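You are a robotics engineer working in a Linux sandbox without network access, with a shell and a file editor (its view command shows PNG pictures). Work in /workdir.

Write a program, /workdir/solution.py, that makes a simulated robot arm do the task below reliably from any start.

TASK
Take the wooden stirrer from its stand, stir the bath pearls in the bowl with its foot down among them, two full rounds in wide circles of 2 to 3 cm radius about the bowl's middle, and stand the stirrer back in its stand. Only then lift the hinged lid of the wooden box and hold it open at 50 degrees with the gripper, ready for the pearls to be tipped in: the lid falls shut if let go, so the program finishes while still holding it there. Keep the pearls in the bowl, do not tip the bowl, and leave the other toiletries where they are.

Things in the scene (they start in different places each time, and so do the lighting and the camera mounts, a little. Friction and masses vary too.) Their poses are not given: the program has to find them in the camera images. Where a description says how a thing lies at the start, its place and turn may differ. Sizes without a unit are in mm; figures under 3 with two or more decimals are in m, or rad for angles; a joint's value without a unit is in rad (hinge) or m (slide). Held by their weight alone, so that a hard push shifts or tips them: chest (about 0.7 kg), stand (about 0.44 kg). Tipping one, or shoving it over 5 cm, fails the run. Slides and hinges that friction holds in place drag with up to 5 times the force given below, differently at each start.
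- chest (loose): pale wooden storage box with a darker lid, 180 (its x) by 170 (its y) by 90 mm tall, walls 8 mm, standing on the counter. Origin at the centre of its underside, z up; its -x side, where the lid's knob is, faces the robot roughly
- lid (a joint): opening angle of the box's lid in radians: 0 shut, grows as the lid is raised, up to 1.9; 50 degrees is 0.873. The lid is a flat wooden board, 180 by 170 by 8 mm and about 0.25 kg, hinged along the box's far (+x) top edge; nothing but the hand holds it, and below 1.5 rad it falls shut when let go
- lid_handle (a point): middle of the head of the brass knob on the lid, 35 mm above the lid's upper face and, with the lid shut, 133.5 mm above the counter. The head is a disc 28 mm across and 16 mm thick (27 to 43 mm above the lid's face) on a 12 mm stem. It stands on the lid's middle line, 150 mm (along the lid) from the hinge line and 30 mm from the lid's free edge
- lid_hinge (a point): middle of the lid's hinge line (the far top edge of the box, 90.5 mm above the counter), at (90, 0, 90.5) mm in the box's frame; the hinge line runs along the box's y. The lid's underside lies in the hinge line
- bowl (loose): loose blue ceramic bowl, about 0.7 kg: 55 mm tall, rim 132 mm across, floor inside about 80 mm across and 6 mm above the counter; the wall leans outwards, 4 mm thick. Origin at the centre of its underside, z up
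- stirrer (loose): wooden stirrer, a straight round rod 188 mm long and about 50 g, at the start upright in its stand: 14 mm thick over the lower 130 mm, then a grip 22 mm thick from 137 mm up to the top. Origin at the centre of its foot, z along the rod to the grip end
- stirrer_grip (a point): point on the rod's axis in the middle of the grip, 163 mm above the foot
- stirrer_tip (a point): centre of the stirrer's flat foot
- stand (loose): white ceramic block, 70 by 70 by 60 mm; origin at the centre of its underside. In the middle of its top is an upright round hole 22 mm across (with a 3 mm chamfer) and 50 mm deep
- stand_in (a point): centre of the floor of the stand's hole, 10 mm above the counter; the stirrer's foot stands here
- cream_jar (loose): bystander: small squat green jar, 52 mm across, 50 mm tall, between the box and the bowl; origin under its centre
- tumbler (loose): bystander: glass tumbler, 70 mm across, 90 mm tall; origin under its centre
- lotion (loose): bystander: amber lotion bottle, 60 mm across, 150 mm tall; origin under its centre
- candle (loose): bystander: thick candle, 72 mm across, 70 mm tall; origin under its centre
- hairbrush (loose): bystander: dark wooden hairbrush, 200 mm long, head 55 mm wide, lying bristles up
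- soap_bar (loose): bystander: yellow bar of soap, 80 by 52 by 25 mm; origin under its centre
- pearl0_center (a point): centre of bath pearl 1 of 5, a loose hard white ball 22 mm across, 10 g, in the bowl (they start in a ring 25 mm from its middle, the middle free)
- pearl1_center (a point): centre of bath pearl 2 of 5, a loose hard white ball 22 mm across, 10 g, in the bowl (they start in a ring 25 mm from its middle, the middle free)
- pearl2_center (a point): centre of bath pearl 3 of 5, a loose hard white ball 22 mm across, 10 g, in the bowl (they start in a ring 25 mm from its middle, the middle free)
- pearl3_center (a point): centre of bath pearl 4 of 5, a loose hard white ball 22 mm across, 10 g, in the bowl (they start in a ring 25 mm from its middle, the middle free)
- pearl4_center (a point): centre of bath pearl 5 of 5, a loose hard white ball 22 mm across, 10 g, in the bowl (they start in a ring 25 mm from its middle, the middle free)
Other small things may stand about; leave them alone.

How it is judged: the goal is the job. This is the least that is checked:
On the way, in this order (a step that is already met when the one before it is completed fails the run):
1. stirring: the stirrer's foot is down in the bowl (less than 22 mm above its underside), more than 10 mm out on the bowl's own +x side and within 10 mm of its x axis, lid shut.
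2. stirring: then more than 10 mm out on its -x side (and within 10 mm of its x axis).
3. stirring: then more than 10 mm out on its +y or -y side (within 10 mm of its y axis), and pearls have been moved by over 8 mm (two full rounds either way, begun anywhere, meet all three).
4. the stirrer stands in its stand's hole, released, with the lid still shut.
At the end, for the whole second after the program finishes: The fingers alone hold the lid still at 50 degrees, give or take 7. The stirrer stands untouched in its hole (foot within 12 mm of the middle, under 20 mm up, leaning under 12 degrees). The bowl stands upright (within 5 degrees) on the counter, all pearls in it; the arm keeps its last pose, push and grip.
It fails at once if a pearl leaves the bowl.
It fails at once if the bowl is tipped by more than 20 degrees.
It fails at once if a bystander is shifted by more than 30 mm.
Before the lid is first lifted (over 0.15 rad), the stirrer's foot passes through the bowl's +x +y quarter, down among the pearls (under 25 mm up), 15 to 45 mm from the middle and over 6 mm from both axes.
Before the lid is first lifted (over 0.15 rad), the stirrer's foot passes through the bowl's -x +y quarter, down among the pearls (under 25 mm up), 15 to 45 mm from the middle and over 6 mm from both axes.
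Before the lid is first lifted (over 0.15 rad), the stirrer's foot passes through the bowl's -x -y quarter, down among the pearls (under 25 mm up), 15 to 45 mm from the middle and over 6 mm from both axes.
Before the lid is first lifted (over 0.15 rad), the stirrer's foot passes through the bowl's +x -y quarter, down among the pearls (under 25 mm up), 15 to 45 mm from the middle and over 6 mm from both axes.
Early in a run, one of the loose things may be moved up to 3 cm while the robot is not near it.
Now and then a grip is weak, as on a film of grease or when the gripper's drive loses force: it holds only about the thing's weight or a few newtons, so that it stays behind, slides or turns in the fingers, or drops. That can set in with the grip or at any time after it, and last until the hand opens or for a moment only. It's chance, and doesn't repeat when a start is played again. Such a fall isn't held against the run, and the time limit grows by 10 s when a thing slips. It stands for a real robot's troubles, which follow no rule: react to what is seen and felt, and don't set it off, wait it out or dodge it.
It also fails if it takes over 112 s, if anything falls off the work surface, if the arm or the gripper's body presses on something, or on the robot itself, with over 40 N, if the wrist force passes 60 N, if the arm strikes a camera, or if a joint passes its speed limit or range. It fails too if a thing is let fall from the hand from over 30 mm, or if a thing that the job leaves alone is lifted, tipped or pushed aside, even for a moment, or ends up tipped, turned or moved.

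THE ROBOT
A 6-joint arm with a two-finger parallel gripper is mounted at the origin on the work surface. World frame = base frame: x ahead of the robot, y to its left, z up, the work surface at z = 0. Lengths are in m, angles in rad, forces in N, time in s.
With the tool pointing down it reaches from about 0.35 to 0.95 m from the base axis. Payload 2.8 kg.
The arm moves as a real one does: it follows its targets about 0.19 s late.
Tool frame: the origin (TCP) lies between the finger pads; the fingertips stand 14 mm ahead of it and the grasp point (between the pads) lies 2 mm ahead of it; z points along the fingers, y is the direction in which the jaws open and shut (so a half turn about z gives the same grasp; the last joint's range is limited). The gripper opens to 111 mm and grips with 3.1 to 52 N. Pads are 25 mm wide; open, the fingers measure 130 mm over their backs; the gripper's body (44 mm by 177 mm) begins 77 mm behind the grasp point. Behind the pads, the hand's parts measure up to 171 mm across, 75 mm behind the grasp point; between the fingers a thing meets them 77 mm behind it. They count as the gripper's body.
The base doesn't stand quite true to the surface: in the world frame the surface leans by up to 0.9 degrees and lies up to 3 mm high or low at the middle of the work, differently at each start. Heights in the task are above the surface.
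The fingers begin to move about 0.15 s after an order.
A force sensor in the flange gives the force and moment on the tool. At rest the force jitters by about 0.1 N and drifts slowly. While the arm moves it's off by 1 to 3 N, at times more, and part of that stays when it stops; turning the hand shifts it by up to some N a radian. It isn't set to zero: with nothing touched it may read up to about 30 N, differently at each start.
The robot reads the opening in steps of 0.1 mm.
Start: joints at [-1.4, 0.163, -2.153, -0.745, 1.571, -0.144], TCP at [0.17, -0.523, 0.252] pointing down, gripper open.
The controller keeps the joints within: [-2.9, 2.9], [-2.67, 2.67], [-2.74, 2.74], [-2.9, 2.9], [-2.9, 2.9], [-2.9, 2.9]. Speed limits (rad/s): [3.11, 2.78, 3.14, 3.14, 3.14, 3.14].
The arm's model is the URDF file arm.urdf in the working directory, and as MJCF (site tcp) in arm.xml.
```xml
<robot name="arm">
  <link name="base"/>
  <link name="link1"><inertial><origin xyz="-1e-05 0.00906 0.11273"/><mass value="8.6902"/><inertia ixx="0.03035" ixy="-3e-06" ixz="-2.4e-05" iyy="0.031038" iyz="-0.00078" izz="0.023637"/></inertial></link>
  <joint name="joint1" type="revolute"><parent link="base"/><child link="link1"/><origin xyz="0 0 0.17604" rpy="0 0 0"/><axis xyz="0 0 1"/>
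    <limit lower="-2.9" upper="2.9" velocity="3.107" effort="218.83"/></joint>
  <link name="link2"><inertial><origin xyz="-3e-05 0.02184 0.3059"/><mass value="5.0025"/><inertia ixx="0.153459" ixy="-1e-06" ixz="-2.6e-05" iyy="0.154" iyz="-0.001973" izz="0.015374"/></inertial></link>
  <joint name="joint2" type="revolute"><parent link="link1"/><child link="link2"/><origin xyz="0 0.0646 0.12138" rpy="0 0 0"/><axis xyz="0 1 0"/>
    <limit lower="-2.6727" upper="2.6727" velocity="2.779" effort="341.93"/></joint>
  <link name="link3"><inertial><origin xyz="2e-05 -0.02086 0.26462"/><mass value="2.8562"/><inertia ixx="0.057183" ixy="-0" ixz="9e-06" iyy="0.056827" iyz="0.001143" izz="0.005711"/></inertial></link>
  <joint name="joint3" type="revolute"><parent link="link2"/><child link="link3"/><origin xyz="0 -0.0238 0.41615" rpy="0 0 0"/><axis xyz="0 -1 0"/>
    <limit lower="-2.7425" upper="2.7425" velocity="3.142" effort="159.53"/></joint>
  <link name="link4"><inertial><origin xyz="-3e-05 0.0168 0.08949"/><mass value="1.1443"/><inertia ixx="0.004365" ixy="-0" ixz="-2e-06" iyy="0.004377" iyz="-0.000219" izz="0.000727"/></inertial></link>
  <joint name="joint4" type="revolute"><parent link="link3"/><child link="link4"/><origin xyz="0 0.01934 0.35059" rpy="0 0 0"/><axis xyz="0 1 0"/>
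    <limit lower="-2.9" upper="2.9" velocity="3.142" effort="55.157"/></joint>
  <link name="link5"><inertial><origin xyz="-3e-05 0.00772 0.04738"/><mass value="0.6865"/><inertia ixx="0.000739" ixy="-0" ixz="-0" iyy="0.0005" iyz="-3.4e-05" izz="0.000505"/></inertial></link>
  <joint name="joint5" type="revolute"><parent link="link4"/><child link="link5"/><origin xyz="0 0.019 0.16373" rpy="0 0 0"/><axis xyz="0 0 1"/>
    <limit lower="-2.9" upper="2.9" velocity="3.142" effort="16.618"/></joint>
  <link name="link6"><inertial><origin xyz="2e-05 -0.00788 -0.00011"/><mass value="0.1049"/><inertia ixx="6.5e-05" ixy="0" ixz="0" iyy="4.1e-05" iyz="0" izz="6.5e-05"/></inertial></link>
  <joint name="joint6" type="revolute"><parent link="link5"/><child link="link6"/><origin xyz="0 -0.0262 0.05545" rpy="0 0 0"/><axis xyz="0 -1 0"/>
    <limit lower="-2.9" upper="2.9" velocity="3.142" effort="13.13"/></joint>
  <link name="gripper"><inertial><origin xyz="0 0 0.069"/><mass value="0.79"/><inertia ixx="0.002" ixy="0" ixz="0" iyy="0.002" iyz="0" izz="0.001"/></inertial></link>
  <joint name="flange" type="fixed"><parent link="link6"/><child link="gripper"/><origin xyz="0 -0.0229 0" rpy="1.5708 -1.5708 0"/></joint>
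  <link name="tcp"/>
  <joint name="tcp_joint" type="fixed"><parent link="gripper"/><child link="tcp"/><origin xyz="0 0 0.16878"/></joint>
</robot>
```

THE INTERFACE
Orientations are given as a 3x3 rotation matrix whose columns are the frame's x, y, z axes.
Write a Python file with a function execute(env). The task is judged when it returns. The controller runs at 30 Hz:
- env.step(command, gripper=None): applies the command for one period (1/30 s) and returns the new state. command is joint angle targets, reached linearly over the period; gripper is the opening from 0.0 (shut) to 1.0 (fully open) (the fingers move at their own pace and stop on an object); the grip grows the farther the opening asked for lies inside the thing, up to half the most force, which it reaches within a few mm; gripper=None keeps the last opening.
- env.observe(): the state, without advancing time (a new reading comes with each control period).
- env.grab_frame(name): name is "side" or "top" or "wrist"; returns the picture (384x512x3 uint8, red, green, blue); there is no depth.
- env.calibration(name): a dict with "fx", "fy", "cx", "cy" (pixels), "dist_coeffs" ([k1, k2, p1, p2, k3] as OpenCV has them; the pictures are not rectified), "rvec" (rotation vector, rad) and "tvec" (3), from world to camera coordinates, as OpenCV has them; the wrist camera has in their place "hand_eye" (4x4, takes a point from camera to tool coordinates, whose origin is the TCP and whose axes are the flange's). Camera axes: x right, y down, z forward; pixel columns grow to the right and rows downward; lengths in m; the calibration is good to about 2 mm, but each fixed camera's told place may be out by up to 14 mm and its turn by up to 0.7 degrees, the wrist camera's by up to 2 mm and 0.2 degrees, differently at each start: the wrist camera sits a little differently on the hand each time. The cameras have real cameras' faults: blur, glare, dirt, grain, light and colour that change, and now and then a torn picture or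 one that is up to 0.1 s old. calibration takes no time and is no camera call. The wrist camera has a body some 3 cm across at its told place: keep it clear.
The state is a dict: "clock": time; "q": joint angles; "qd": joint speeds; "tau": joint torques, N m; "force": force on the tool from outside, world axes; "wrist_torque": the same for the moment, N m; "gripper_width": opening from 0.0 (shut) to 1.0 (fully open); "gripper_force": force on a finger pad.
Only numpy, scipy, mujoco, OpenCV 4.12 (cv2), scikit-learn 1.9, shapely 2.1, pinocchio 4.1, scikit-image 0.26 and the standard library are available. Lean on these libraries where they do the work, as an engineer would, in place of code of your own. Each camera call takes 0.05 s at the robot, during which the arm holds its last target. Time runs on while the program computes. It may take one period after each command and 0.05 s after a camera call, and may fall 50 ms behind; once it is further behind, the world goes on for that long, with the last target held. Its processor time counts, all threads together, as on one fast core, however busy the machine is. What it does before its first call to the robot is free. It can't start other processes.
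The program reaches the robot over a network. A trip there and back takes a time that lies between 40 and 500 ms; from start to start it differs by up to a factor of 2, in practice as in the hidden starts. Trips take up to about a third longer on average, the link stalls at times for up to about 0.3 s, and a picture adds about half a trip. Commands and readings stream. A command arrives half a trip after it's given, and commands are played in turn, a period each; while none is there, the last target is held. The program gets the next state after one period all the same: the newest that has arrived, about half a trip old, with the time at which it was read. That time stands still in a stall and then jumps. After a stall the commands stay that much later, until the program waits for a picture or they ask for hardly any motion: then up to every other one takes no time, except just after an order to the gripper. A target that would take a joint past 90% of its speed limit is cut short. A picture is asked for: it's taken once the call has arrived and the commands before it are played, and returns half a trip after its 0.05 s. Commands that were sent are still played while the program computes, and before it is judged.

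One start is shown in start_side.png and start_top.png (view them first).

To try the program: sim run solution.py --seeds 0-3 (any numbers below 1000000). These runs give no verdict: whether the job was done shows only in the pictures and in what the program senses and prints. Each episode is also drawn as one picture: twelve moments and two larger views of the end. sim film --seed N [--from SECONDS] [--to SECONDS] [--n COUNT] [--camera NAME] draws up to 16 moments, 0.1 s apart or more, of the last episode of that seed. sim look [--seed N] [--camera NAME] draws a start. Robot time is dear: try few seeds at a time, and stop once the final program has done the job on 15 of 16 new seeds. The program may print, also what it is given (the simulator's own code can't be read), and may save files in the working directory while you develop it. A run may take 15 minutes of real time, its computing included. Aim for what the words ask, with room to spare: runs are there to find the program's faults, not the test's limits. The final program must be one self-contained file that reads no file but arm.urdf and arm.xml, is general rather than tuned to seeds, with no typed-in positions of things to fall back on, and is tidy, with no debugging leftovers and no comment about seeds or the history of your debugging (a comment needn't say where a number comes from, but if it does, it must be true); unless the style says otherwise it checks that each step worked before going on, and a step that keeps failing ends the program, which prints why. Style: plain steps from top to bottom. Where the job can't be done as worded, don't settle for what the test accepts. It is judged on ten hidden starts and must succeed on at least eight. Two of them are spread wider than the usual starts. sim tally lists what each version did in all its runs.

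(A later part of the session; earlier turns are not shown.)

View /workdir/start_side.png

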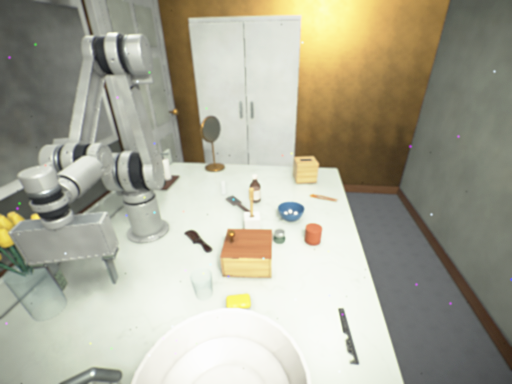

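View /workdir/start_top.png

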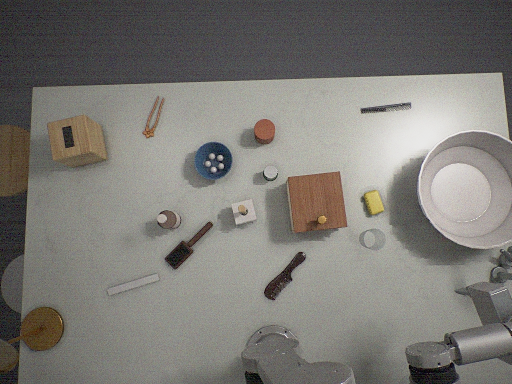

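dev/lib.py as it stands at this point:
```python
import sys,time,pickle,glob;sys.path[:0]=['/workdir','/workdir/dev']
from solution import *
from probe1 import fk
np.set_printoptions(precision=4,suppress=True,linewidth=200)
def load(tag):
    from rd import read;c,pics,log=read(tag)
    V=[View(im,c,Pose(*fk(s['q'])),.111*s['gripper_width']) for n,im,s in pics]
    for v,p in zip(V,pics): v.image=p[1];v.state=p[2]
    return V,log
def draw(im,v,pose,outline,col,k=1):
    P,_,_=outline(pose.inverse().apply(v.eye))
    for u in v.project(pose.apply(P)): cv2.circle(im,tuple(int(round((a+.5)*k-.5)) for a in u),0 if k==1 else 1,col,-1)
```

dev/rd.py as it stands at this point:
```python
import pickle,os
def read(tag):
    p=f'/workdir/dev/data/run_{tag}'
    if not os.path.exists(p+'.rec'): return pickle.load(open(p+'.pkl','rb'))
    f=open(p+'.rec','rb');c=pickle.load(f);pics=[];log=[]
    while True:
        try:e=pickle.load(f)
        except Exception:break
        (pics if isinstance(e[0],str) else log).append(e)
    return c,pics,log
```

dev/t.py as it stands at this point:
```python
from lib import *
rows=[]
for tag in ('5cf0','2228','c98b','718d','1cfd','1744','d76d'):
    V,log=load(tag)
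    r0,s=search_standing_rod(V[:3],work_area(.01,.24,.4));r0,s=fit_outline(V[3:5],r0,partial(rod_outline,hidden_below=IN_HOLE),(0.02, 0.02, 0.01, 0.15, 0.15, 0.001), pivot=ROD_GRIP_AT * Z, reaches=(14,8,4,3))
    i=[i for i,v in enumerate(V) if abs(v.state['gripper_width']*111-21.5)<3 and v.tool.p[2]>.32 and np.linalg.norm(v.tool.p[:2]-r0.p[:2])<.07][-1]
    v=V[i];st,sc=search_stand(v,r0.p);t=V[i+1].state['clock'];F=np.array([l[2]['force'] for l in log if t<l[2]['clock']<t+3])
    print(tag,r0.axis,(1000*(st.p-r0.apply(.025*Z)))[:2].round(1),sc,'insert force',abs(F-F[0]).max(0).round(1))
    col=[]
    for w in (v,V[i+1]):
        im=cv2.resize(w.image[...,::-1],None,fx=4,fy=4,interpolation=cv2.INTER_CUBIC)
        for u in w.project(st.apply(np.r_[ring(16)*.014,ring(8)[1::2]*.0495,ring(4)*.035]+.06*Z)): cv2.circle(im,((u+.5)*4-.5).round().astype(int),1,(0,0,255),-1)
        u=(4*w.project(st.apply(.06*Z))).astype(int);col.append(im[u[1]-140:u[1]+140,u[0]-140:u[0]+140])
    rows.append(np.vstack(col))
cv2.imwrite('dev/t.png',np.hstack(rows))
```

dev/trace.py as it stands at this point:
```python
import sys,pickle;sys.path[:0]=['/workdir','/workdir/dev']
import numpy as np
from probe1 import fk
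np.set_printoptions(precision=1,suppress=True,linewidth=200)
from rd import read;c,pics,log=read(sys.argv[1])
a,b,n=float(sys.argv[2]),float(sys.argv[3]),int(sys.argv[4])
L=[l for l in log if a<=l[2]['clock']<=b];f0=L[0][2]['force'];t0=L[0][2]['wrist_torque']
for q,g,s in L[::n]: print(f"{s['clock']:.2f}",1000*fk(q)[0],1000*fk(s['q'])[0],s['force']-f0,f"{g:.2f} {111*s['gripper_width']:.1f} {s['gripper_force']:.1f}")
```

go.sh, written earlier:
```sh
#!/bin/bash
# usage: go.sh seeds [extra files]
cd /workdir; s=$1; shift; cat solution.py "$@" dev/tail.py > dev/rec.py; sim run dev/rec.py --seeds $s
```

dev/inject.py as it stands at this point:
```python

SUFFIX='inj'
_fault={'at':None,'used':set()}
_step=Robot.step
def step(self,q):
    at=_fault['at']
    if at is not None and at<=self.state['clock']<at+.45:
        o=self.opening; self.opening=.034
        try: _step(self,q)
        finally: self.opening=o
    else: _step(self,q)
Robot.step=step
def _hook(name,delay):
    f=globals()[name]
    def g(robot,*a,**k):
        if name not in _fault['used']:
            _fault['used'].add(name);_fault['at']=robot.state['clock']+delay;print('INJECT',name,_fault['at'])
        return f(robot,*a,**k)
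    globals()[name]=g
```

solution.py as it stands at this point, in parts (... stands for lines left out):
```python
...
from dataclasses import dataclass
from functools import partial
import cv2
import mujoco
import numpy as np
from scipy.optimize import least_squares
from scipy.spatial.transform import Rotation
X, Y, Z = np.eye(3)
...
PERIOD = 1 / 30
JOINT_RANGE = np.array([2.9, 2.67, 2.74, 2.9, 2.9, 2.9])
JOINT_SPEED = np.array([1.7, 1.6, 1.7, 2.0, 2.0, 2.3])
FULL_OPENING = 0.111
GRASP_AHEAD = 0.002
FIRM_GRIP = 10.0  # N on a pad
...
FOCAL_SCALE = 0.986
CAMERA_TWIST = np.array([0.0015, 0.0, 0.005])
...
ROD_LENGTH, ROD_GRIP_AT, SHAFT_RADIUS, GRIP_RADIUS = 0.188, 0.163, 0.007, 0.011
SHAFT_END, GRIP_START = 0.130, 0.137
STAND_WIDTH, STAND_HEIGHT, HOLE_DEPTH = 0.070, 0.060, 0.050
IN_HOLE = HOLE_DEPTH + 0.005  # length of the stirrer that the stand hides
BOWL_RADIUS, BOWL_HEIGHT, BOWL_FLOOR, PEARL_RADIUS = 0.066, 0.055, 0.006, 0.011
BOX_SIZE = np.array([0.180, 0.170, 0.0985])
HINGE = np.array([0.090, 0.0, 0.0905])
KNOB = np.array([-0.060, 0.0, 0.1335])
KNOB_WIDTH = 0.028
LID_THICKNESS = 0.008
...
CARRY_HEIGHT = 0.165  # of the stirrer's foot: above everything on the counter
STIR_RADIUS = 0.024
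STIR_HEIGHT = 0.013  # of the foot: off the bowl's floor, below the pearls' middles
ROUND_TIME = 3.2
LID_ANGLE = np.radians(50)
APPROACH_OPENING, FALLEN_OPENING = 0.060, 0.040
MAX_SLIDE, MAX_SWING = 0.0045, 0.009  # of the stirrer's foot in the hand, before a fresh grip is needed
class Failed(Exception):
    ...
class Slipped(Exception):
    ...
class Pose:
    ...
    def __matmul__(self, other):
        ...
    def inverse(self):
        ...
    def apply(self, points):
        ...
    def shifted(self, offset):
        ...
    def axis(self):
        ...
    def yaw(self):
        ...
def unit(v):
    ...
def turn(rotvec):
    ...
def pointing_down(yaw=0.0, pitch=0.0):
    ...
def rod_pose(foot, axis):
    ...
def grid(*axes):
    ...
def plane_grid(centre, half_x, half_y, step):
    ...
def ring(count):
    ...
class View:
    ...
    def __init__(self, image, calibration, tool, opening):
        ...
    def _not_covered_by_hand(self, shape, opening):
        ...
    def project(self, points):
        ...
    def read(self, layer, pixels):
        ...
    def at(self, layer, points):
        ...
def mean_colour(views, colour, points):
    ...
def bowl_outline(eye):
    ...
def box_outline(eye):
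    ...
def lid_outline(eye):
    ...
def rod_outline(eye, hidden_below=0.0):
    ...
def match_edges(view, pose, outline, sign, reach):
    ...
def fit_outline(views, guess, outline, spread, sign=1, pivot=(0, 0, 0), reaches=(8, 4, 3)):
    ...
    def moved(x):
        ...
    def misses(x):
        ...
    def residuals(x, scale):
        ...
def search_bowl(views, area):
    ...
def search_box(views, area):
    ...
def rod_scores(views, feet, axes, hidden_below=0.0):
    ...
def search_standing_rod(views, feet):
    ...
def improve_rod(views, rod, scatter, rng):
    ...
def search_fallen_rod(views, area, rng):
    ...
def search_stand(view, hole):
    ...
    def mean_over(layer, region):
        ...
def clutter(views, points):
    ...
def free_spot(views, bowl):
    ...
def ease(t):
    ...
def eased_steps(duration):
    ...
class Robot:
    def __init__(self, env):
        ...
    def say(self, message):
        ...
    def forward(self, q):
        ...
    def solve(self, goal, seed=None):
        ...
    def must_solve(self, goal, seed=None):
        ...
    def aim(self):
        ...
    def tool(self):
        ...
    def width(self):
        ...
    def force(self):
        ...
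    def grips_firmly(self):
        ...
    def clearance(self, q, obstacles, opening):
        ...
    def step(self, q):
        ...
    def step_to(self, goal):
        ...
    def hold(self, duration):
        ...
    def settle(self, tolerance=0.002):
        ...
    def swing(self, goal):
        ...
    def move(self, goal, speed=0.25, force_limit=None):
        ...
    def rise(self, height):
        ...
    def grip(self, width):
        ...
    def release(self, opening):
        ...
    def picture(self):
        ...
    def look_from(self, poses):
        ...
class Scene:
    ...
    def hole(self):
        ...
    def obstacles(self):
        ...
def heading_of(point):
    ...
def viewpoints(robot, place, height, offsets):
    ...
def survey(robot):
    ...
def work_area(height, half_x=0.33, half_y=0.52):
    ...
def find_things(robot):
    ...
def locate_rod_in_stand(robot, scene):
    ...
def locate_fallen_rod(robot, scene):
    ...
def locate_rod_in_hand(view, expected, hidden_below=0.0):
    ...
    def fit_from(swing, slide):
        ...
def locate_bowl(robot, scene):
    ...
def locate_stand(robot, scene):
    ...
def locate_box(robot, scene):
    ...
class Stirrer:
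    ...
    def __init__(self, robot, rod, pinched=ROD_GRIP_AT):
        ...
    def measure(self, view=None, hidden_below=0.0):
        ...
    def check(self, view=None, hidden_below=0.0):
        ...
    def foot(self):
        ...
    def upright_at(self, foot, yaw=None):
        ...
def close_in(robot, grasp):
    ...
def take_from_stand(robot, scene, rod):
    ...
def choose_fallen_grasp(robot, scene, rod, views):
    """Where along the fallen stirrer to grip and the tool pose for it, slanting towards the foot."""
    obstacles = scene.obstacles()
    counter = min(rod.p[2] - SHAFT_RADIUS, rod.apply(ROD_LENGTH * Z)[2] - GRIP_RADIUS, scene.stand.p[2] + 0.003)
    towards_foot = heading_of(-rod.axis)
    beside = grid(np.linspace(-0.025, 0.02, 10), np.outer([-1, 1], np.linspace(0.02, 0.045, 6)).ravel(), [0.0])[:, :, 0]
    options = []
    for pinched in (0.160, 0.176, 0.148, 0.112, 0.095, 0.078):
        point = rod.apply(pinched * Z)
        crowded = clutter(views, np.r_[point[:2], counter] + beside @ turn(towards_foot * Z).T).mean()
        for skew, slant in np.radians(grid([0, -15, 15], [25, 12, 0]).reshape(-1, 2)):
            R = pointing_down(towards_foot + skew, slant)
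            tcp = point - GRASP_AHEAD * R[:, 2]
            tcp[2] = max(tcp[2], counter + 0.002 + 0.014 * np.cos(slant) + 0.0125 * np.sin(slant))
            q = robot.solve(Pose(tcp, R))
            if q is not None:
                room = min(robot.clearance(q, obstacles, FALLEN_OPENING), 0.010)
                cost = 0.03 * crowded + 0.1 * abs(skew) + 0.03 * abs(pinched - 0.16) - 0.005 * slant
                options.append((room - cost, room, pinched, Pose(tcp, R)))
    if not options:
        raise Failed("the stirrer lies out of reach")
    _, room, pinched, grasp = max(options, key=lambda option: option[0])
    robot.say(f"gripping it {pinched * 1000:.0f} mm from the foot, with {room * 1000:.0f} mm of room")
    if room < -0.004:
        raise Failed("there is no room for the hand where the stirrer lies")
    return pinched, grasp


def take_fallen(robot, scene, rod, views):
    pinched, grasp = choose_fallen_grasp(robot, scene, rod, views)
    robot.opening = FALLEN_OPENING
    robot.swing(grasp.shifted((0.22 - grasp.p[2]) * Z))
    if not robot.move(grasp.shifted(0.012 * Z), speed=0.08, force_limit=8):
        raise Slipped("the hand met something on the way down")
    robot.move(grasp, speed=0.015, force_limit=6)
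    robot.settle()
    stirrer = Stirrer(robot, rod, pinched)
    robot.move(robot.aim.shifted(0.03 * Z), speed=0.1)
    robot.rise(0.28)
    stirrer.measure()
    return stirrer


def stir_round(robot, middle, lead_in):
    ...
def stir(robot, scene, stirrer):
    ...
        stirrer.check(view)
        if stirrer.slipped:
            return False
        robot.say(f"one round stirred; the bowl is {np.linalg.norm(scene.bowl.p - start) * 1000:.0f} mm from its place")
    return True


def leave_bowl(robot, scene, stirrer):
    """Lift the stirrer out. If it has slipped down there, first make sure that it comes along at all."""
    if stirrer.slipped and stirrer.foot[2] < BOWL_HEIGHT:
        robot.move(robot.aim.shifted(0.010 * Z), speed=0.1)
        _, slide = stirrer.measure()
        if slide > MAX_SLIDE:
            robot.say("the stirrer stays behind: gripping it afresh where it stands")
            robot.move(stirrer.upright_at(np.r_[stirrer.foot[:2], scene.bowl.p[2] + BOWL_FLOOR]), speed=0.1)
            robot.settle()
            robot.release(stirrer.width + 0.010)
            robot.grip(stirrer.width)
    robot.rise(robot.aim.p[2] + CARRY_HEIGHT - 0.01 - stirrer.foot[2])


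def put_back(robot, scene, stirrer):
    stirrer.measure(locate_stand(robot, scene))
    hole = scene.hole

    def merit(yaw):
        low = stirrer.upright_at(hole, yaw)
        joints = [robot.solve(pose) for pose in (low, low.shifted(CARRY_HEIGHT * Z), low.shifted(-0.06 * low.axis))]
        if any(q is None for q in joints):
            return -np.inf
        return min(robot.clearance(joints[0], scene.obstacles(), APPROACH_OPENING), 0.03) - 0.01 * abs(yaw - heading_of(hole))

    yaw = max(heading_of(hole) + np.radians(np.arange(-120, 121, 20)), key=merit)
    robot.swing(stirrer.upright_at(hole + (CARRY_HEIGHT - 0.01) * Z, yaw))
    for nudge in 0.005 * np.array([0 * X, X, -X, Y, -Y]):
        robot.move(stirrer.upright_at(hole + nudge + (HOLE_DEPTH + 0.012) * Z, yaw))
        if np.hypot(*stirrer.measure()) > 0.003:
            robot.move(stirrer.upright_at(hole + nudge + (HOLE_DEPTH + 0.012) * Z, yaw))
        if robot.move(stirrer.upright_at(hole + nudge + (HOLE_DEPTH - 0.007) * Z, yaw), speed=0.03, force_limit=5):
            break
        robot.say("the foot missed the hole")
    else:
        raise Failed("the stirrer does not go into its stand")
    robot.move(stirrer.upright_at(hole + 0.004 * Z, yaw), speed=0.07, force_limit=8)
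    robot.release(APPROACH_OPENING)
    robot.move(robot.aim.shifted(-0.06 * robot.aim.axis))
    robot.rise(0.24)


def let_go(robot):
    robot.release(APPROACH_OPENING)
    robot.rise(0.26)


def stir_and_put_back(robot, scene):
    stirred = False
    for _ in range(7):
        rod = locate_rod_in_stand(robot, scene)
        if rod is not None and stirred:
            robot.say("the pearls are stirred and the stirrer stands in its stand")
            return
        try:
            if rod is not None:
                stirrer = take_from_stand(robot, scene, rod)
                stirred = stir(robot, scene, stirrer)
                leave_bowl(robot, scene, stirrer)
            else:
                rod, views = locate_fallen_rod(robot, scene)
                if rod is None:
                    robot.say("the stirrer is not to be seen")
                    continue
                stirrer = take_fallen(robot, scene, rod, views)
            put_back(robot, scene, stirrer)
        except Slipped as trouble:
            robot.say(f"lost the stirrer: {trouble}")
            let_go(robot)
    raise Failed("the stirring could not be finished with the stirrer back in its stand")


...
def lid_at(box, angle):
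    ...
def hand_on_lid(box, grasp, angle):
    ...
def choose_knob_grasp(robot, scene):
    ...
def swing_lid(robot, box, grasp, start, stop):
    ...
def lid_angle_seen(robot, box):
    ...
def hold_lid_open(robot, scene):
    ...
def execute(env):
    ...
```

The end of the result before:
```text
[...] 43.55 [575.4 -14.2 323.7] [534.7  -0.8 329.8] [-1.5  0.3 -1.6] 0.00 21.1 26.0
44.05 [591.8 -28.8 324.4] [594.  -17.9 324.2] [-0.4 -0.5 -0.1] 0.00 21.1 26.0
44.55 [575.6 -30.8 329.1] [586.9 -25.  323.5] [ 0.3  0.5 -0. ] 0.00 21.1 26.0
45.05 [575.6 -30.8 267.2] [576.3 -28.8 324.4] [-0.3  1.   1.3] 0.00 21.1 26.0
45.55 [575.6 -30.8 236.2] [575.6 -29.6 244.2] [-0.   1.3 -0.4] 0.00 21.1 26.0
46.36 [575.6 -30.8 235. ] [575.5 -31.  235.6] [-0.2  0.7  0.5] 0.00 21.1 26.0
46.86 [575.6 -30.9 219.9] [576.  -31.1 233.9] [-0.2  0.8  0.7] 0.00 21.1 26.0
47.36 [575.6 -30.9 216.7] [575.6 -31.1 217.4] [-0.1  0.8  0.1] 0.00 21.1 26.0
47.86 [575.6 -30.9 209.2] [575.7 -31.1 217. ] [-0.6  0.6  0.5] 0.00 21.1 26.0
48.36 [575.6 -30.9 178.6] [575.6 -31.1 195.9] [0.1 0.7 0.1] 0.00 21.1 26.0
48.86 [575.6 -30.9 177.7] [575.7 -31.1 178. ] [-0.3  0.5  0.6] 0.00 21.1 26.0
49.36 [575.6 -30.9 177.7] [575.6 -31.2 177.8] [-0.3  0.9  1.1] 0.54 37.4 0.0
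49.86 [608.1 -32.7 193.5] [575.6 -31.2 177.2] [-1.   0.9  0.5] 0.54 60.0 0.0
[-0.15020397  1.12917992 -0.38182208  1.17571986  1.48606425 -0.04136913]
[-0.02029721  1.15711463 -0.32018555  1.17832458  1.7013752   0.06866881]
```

```bash
cd /workdir; python3 - <<'E'
s=open('solution.py').read()
def rep(a,b):
    global s
    assert s.count(a)==1,a
    s=s.replace(a,b)
rep("    stirrer.measure(locate_stand(robot, scene))\n","")
rep("                leave_bowl(robot, scene, stirrer)\n","                leave_bowl(robot, scene, stirrer)\n                stirrer.measure(locate_stand(robot, scene))\n")
i=s.index("def put_back");j=s.index("    for nudge in")
s=s[:i]+'''def choose_standing_yaw(robot, scene, stirrer):
    """Turn of the hand about the upright stirrer that leaves the arm room above the stand."""
    outward = heading_of(scene.hole)
    options = []
    for aside in np.radians(np.arange(-130, 131, 10)):
        joints = [robot.solve(stirrer.upright_at(scene.hole + height * Z, outward + aside)) for height in (0, CARRY_HEIGHT)]
        if all(q is not None for q in joints):
            room = robot.clearance(joints[0], scene.obstacles(), APPROACH_OPENING)
            elbow_bend = -joints[1][2]
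            options.append((min(room, 0.03) + 0.05 * min(elbow_bend, 0.6) - 0.01 * abs(aside), outward + aside))
    if not options:
        raise Failed("the stand is out of reach with this grip")
    return max(options)[1]


def put_back(robot, scene, stirrer):
    hole = scene.hole
    yaw = choose_standing_yaw(robot, scene, stirrer)
    robot.swing(stirrer.upright_at(hole + (CARRY_HEIGHT - 0.01) * Z, yaw))
'''+s[j:]
rep("""    robot.release(APPROACH_OPENING)
    robot.move(robot.aim.shifted(-0.06 * robot.aim.axis))
    robot.rise(0.24)
""","""    robot.release(APPROACH_OPENING)
    robot.rise(0.24)
""")
rep("""    robot.rise(0.28)
    stirrer.measure()
""","""    robot.rise(0.33)
    stirrer.measure()
""")
open('solution.py','w').write(s)
E
cat > dev/fake.py <<'E'
from lib import *
from rd import read
class Env:
    def __init__(s): s.q=np.array([0,0.2,-2,-.63,1.57,0]);s.t=0;s.c=read('718d')[0];s.g=1;s.path=[]
    def calibration(s,n): return s.c
    def observe(s): return dict(clock=s.t,q=s.q,qd=np.zeros(6),force=np.zeros(3),gripper_width=s.g,gripper_force=26)
    def step(s,q,g): s.q=q;s.t+=1/30;s.g=g;s.path.append(q);return s.observe()
E
cat > dev/t.py <<'E'
from fake import *
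r=Robot(Env())
for pinched in (.16,.095):
  for phi in (30,50,65,78,90):
    print(pinched,phi,end=': ')
    for x in (.38,.42,.5,.56,.6,.64,.68,.72):
        st=Stirrer.__new__(Stirrer);st.robot=r;ax=-np.array([np.sin(np.radians(phi)),0,np.cos(np.radians(phi))]);st.pose=Pose(-pinched*ax,np.column_stack([np.cross(Y,ax),Y,ax]))
        sc=Scene(Pose(np.array([.6,.3,0]),np.eye(3)),Pose(np.array([.55,-.26,0]),np.eye(3)),Pose(np.array([x,0,0]),np.eye(3)),[])
        try:
            y=choose_standing_yaw(r,sc,st);q=r.solve(st.upright_at(sc.hole,y));print(f"{np.degrees(y):4.0f}({r.clearance(q,sc.obstacles(),.06)*1000:3.0f})",end=' ')
        except Failed: print('   --    ',end=' ')
    print()
print('fallen: best slant by heading of the foot')
for x,y in ((.36,0),(.42,.1),(.5,.2),(.6,-.2),(.7,.3),(.8,0)):
    print(x,y,end=': ')
    for h in range(-180,180,30):
        o=[(s,int(1000*r.clearance(q,[],.04))) for s in (25,12,0) for k in (0,-15,15) if (q:=r.solve(Pose(np.array([x,y,.02]),pointing_down(np.radians(h+k),np.radians(s))))) is not None]
        print(h,next((a for a in o if a[1]>0),o[-1:] ),end=' ')
    print()
print('lid')
for x in (.42,.46,.5,.58,.66,.7,.74):
    for yaw in (-45,0,45):
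        sc=Scene(None,Pose(np.array([x,.25,0]),turn(np.radians(yaw)*Z)),Pose(np.array([.48,0,0]),np.eye(3)),[])
        try:
            g=choose_knob_grasp(r,sc);q0=r.solve(hand_on_lid(sc.box,g,0));q1=r.solve(hand_on_lid(sc.box,g,LID_ANGLE));print(x,yaw,np.degrees(np.arcsin(g.axis[0])).round(),q0[2].round(2),q1[2].round(2),end=' | ')
        except Failed: print(x,yaw,'--',end=' | ')
    print()
E
python3 dev/t.py
```

```text
0.16 30:    0( 91)    0( 91)    0( 91)    0( 91)    0( 91)    0( 91)    0( 91)    0( 91) 
0.16 50:    0( 91)    0( 91)    0( 91)    0( 91)    0( 91)   20( 91)   40( 91)   50( 91) 
0.16 65:    0( 74)    0( 74)    0( 74)   10( 75)   40( 74)   50( 74)   60( 74)   70( 74) 
0.16 78:    0( 37)    0( 37)    0( 37)   50( 37)   60( 37)   70( 37)   80( 37)   80( 37) 
0.16 90:    0(  4)    0(  4)   40(  4)   70(  4)   80(  4)  -90(  2)  -90(  4)    --     
0.095 30:    0( 26)    0( 26)    0( 26)    0( 26)    0( 26)    0( 26)    0( 26)    0( 26) 
0.095 50:    0( 26)    0( 26)    0( 26)    0( 26)    0( 26)    0( 26)   30( 26)   50( 26) 
0.095 65:    0(  9)    0(  9)    0( 10)    0(  9)   20( 10)   40(  9)  -60(  9)   60(  9) 
0.095 78:    0(-28)    0(-28)    0(-28)   30(-28)   50(-28)   60(-28)   70(-28)  -80(-28) 
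0.095 90:    0(-61)    0(-61)    0(-61)   60(-61)   70(-61)  -80(-61)  -90(-61)    --     
fallen: best slant by heading of the foot
0.36 0: -180 (25, 18) -150 (25, 18) -120 (25, 18) -90 (25, 18) -60 [] -30 [] 0 [] 30 [] 60 [] 90 (25, 18) 120 (25, 18) 150 (25, 18) 
0.42 0.1: -180 (12, 28) -150 (25, 18) -120 (25, 18) -90 (25, 18) -60 (25, 18) -30 (25, 18) 0 (25, 10) 30 (25, 18) 60 (25, 18) 90 (25, 18) 120 (25, 18) 150 (25, 18) 
0.5 0.2: -180 (25, 18) -150 (25, 18) -120 (25, 18) -90 (25, 18) -60 (25, 18) -30 (25, 18) 0 (25, 7) 30 (25, 9) 60 (25, 18) 90 (25, 18) 120 (25, 18) 150 (25, 18) 
0.6 -0.2: -180 (25, 18) -150 (25, 18) -120 (25, 18) -90 (25, 18) -60 (25, 18) -30 (25, 5) 0 (25, 15) 30 (25, 18) 60 (25, 18) 90 (25, 18) 120 (25, 18) 150 (25, 18) 
0.7 0.3: -180 (25, 18) -150 (25, 18) -120 (25, 18) -90 (25, 18) -60 (25, 18) -30 (25, 18) 0 (25, 9) 30 (25, 7) 60 (25, 18) 90 (25, 18) 120 (25, 18) 150 (25, 18) 
0.8 0: -180 (25, 18) -150 (25, 18) -120 (25, 18) -90 (25, 18) -60 (25, 18) -30 (25, 13) 0 (25, 5) 30 (25, 18) 60 (25, 18) 90 (25, 18) 120 (25, 18) 150 (25, 18) 
lid
0.42 -45 0.0 -2.48 -1.86 | 0.42 0 0.0 -2.59 -1.4 | 0.42 45 0.0 -2.61 -1.34 | 
0.46 -45 0.0 -2.38 -1.74 | 0.46 0 0.0 -2.49 -1.25 | 0.46 45 0.0 -2.51 -1.21 | 
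0.5 -45 0.0 -2.29 -1.61 | 0.5 0 0.0 -2.4 -1.08 | 0.5 45 0.0 -2.41 -1.06 | 
0.58 -45 0.0 -2.08 -1.32 | 0.58 0 10.0 -2.29 -0.96 | 0.58 45 10.0 -2.3 -0.98 | 
0.66 -45 0.0 -1.85 -0.95 | 0.66 0 25.0 -2.17 -0.99 | 0.66 45 20.0 -2.15 -0.89 | 
0.7 -45 10.0 -1.78 -0.95 | 0.7 0 30.0 -2.07 -0.93 | 0.7 45 25.0 -2.06 -0.83 | 
0.74 -45 20.0 -1.69 -0.93 | 0.74 0 30.0 -1.95 -0.68 | 0.74 45 25.0 -1.94 -0.56 |
```

```bash
cd /workdir; python3 - <<'E'
s=open('solution.py').read()
def rep(a,b):
    global s
    assert s.count(a)==1,a
    s=s.replace(a,b)
rep('''    options = []
    for pinched in (0.160, 0.176, 0.148, 0.112, 0.095, 0.078):
''','''    # A grip on the shaft needs more slant, or the camera would come too low once the stirrer is upright.
    choices = [(pinched, [25, 12, 0]) for pinched in (0.160, 0.176, 0.148)]
    if abs(rod.axis[2]) < 0.25:
        choices += [(pinched, [33, 25]) for pinched in (0.112, 0.095)]
    options = []
    for pinched, slants in choices:
''')
rep("grid([0, -15, 15], [25, 12, 0])","grid([0, -15, 15], slants)")
rep("    robot.rise(0.24)\n","    robot.rise(0.255)\n")
open('solution.py','w').write(s)
E
sed -i 's/at+.45:/at+1.0:/; s/self.opening=.034/self.opening=.045/' dev/inject.py
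dev/go.sh 15 dev/inject.py dev/iB.py;  dev/go.sh 16 dev/inject.py dev/iD.py dev/iC.py
```

```text
seed 15: ran (41.83 s, 0.88 s of it while the program computed)
  peaks (forces smoothed over 0.04 s; joint_speed as a share of its limit): {'wrist_N': 2.93, 'joint_speed': 0.53}
  printed:
    tag b9e9inj
    [  5.2 s] bowl at [ 0.54 -0.2 ] (0.55), box at [0.55 0.35] (0.84), stirrer at [0.55 0.14] (0.75)
    [  8.9 s] stirrer in its stand at [0.5501 0.1372 0.0077], leaning 0.6 degrees (fit 0.92) score 0.99
       held foot [0.1, -0.5, 164.9] score 0.88 support [0.91, 0.89]
       held foot [0.1, -2.0, 165.1] score 0.92 support [0.94, 0.94]
    [ 17.8 s] bowl at [ 5.351e-01 -2.012e-01 -3.000e-04] (fit 1.00)
       held foot [1.5, -2.2, 165.0] score 1.00 support [0.98, 0.98, 0.98, 0.98]
    INJECT stir_round 23.1333
    [ 24.8 s] lost the stirrer: it is gone from the fingers
    [ 29.6 s] the stand is empty
    [ 35.2 s] stirrer seen near [ 0.37 -0.15  0.  ] (0.69)
    [ 40.3 s] stirrer's foot at [ 0.408 -0.237  0.008], axis [-0.44  0.9   0.01] (fit 0.95)
    [ 40.3 s] gripping it 95 mm from the foot, with 10 mm of room
    [ 40.3 s] giving up: the hand cannot reach [ 0.366 -0.15   0.22 ]
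seed 15 drawn, picture: /workdir/pics/film_19_15.png
1 run
seed 16: ran (79.18 s, 1.65 s of it while the program computed)
  peaks (forces smoothed over 0.04 s; joint_speed as a share of its limit): {'wrist_N': 47.4, 'joint_speed': 0.69}
  printed:
    tag a2d3inj
    [  4.9 s] bowl at [0.55 0.25] (0.79), box at [ 0.52 -0.18] (0.88), stirrer at [0.52 0.08] (0.81)
    [  8.3 s] stirrer in its stand at [0.5237 0.0824 0.0116], leaning 0.7 degrees (fit 0.89) score 0.93
       held foot [0.1, -0.8, 164.8] score 0.96 support [0.93, 0.93]
       held foot [0.0, -0.6, 164.8] score 0.96 support [0.96, 0.96]
    [ 16.6 s] bowl at [0.547  0.2491 0.0048] (fit 0.97)
       held foot [-1.7, -0.7, 165.1] score 0.61 support [0.88, 0.88, 0.86, 0.87]
       held foot [-2.5, 0.4, 165.4] score 0.95 support [0.93, 0.86, 0.94, 0.94]
    [ 25.7 s] one round stirred; the bowl is 7 mm from its place
       held foot [1.6, -0.9, 165.4] score 0.93 support [0.97, 0.97, 0.97, 0.98]
    [ 30.8 s] one round stirred; the bowl is 13 mm from its place
    INJECT locate_stand 31.7833
    [ 33.2 s] stand at [0.5237 0.0815 0.0018] (0.80)
       held foot [1.6, -0.9, 165.4] score 0.00 support [0.0, 0.0, 0.0, 0.0]
       held foot [61.9, 2.6, 153.8] score 0.06 support [0.0, 0.1, 0.0, 0.0]
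    [ 33.6 s] the stirrer cannot be made out in the fingers
    [ 33.7 s] lost the stirrer: it is gone from the fingers
    [ 37.6 s] the stand is empty
    [ 42.8 s] stirrer seen near [0.64 0.14 0.02] (1.00)
    [ 47.6 s] stirrer's foot at [0.634 0.229 0.01 ], axis [ 0.1  -0.99  0.04] (fit 0.95)
    [ 47.6 s] gripping it 112 mm from the foot, with 10 mm of room
       held foot [86.2, -1.2, 78.1] score 0.86 support [1.0, 1.0, 0.71, 0.68]
       held foot [86.9, -0.9, 87.8] score 0.85 support [1.0, 1.0, 1.0, 0.8]
    [ 67.8 s] the stand is empty
    [ 73.1 s] stirrer seen near [0.38 0.02 0.02] (0.91)
    [ 77.7 s] stirrer's foot at [0.475 0.026 0.017], axis [-1.   -0.07  0.01] (fit 0.96)
    [ 77.7 s] giving up: the stirrer lies out of reach
seed 16 drawn, picture: /workdir/pics/film_20_16.png
1 run
```

View /workdir/pics/film_20_16.png

```bash
cd /workdir; python3 dev/trace.py a2d3inj 52 65 6 | cut -c1-110; sim film --seed 16 --from 57 --to 64.5 --n 16 --camera wrist;  sim film --seed 15 --from 23 --to 26 --n 16 --camera top
```

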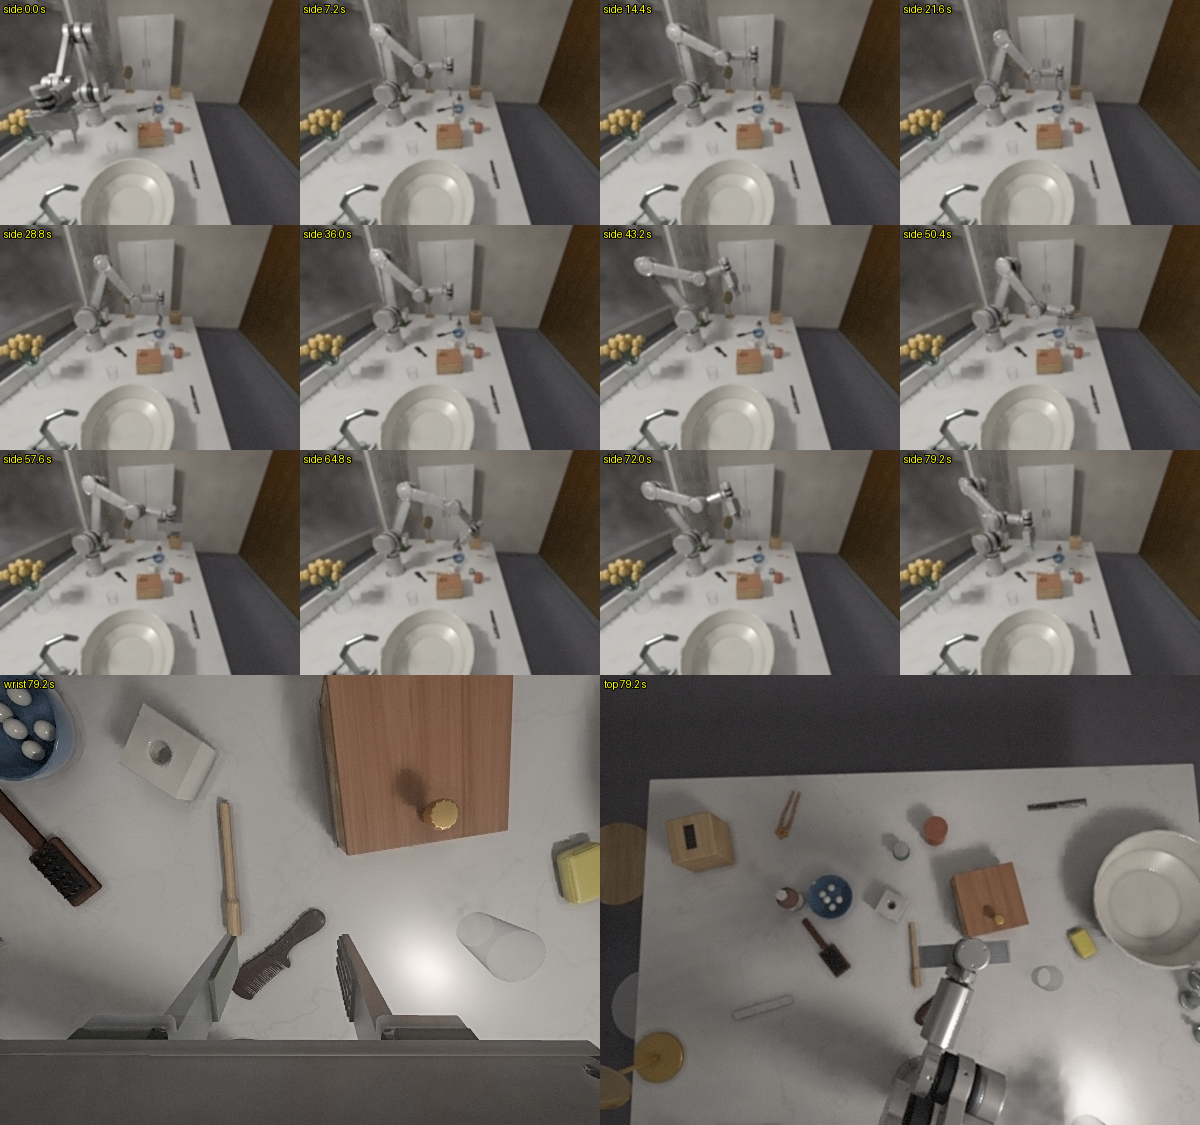

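```text
52.02 [645.3 116.1  35.1] [645.1 116.2  35.5] [0. 0. 0.] 0.36 40.0 0.0
52.23 [645.3 116.1  35.1] [645.4 116.2  35.5] [-0.2  0.1 -0. ] 0.36 40.0 0.0
52.42 [645.3 116.1  34.1] [645.4 116.2  35.3] [ 0.1  0.1 -0.1] 0.36 40.0 0.0
52.62 [645.3 116.1  31.3] [645.3 116.2  34.8] [ 0.1  0.1 -0.1] 0.36 40.0 0.0
52.83 [645.3 116.1  27.5] [645.5 116.2  33.3] [ 0.   0.  -0.2] 0.36 40.0 0.0
53.02 [645.3 116.1  24.4] [645.4 116.2  29.8] [-0.2  0.3 -0.4] 0.36 40.0 0.0
53.23 [645.3 116.1  23.1] [645.3 116.2  26.1] [ 0.3  0.3 -0.1] 0.36 40.0 0.0
53.42 [645.3 116.1  23.1] [645.3 116.2  23.8] [0.1 0.3 0.2] 0.36 40.0 0.0
53.62 [645.3 116.1  23.1] [645.4 116.2  23.3] [ 0.   0.1 -0.3] 0.36 40.0 0.0
53.83 [645.3 116.1  23.1] [645.4 116.   23.2] [-0.4  0.1 -0.3] 0.00 40.0 0.0
54.02 [645.3 116.1  23.1] [645.4 116.   23.2] [-0.3  0.1 -0.3] 0.00 39.9 0.0
54.23 [645.3 116.1  23.1] [645.4 116.   23.2] [-0.3  0.1 -0.4] 0.00 19.6 0.0
54.42 [645.3 116.1  23.1] [645.4 116.   23.2] [-0.4  0.1 -0.4] 0.00 13.0 26.0
54.62 [645.3 116.1  28. ] [645.4 116.   23.2] [-0.5 -0.2 -0.3] 0.00 13.0 26.0
54.83 [645.3 116.1  43.6] [645.4 116.   23.2] [-0.4 -0.2 -0.4] 0.00 13.0 26.0
55.02 [645.3 116.1  52.8] [646.2 115.9  30.7] [-0.8  0.  -1.3] 0.00 13.0 26.0
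55.23 [645.3 116.1  54.9] [648.5 115.6  50.5] [-0.1  0.5 -1.5] 0.00 13.0 26.0
55.42 [645.3 116.1  75.5] [646.4 115.9  53.7] [ 0.4 -0.3 -1.2] 0.00 13.0 26.0
55.62 [645.3 116.1 124.2] [644.2 116.2  59.2] [-0.2 -0.  -2.9] 0.00 13.0 26.0
55.83 [645.3 116.1 191.5] [644.4 116.1  91.6] [-0.3 -0.1 -0.4] 0.00 13.0 26.0
56.02 [645.3 116.1 258.9] [641.  116.6 145. ] [-0.1  0.9 -2.4] 0.00 13.0 26.0
56.23 [645.3 116.1 307.6] [642.6 116.4 214.6] [ 0.   1.4 -1.3] 0.00 13.0 26.0
56.42 [645.3 116.1 328.2] [642.9 116.3 276.1] [ 0.  -0.  -2.2] 0.00 13.0 26.0
56.62 [645.3 116.1 330. ] [642.5 116.4 314. ] [ 0.5 -0.7 -0.4] 0.00 13.0 26.0
56.83 [645.3 116.1 330. ] [643.6 116.2 326.7] [ 0.6  0.4 -1.1] 0.00 13.0 26.0
57.02 [645.3 116.1 330. ] [644.5 116.1 328.7] [ 0.3 -0.2 -1.3] 0.00 13.0 26.0
57.57 [644.2 115.9 326.7] [645.3 116.  329.8] [-0.  -0.  -1.2] 0.00 13.0 26.0
57.77 [636.8 114.8 310.5] [645.  115.7 330. ] [ 0.3 -0.  -1.5] 0.00 13.0 26.0
57.97 [617.  111.3 287.3] [642.1 110.  326. ] [ 0.7 -0.7 -1.2] 0.00 13.0 26.0
58.17 [585.9 103.8 272.9] [630.  107.2 305.5] [ 2.2 -0.9 -0.2] 0.00 13.0 26.0
58.37 [556.   94.1 273.4] [605.5 102.5 284.7] [ 3.3 -0.6 -4.3] 0.00 13.0 26.0
58.57 [538.   86.7 279.9] [574.5  94.7 276. ] [ 0.8 -2.9 -5.1] 0.00 13.0 26.0
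58.77 [532.7  84.3 282.8] [549.6  86.5 279. ] [ 0.2 -3.2 -6.2] 0.00 13.0 26.0
58.97 [532.6  84.2 278.6] [537.2  81.7 284. ] [ 0.3 -4.1 -6.7] 0.00 13.0 26.0
59.17 [532.6  84.2 244.2] [534.1  81.1 284.8] [ 0.8 -4.7 -5.8] 0.00 13.0 26.0
59.37 [532.6  84.2 201.8] [534.3  83.2 268.5] [ 0.3 -4.5 -5. ] 0.00 13.0 26.0
59.57 [532.6  84.2 189.8] [533.7  83.5 228. ] [-0.2 -3.9 -5.3] 0.00 13.0 26.0
59.77 [532.6  84.2 189.8] [532.9  83.4 198. ] [ 0.4 -4.7 -7. ] 0.00 13.0 26.0
59.97 [532.6  84.2 189.8] [533.1  83.8 191.8] [ 0.6 -4.9 -5.8] 0.00 13.0 26.0
60.49 [532.6  84.3 191.3] [532.6  84.4 189.7] [ 0.7 -5.  -5.5] 0.00 13.0 26.0
60.69 [532.5  84.4 196.8] [532.5  84.4 188.7] [ 0.3 -5.2 -5.1] 0.00 13.0 26.0
60.89 [532.5  84.4 196.7] [531.2  84.3 189.1] [ 1.  -5.5 -6.4] 0.00 13.0 26.0
61.09 [532.5  84.4 193.1] [532.9  84.6 198.3] [ 0.7 -5.4 -5. ] 0.00 13.0 26.0
61.29 [532.5  84.4 186.4] [532.7  84.9 196.6] [ 0.7 -4.7 -5.6] 0.00 13.0 26.0
61.49 [532.5  84.4 180.4] [533.2  85.  193.2] [ 0.2 -5.  -5.3] 0.00 13.0 26.0
61.69 [532.5  84.4 178.1] [532.4  85.1 184.4] [ 1.1 -5.6 -5.6] 0.00 13.0 26.0
61.89 [532.5  84.4 178.1] [532.3  85.1 179.4] [ 0.7 -5.2 -5.1] 0.00 13.0 26.0
62.09 [532.5  84.4 178.1] [532.5  85.1 178.4] [ 0.6 -4.9 -5.3] 0.00 13.0 26.0
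62.29 [532.5  84.4 177.2] [532.5  85.1 178.3] [ 0.2 -5.3 -4.3] 0.00 13.0 26.0
62.49 [532.5  84.4 168.5] [532.4  85.1 178.1] [ 0.2 -5.  -1.6] 0.00 13.0 26.0
62.69 [532.5  84.6 167.9] [533.4  85.1 177.1] [-6.4 -5.9 50.2] 0.00 13.0 26.0
62.89 [532.5  85.1 179.8] [533.5  85.1 170.2] [-5.9 -6.4 43.6] 0.00 12.8 26.0
63.09 [532.5  85.1 179.9] [531.7  85.  170. ] [-3.6 -5.3 21.4] 0.54 12.6 26.0
63.29 [532.5  85.1 179.9] [530.   85.  171.4] [ 0.7 -5.6 -5. ] 0.54 17.6 0.0
63.49 [532.5  85.1 179.9] [531.7  85.1 176.8] [ 0.6 -4.9 -4.9] 0.54 41.1 0.0
63.69 [532.5  85.1 180.5] [532.3  85.1 179.2] [ 0.6 -5.1 -5.6] 0.54 59.1 0.0
63.89 [532.5  85.1 203.7] [532.4  85.1 179.6] [ 0.9 -5.  -5.8] 0.54 60.0 0.0
64.09 [532.5  85.1 242.8] [531.8  85.1 187.5] [-0.2 -5.5 -6.1] 0.54 60.0 0.0
64.29 [532.5  85.1 255. ] [532.8  85.1 220.3] [ 2.1 -4.4 -6.6] 0.54 60.0 0.0
64.49 [534.4  82.8 252.5] [533.5  85.1 249.6] [ 1.  -4.4 -4.9] 0.54 60.0 0.0
64.69 [542.3  71.1 242.6] [533.   84.9 254.3] [ 0.8 -5.  -5.3] 0.54 60.0 0.0
64.89 [547.4  50.3 234.9] [538.7  79.3 248.2] [ 0.7 -4.1 -5. ] 0.54 60.0 0.0
picture: /workdir/pics/part_6_16.png
picture: /workdir/pics/part_7_15.png
```

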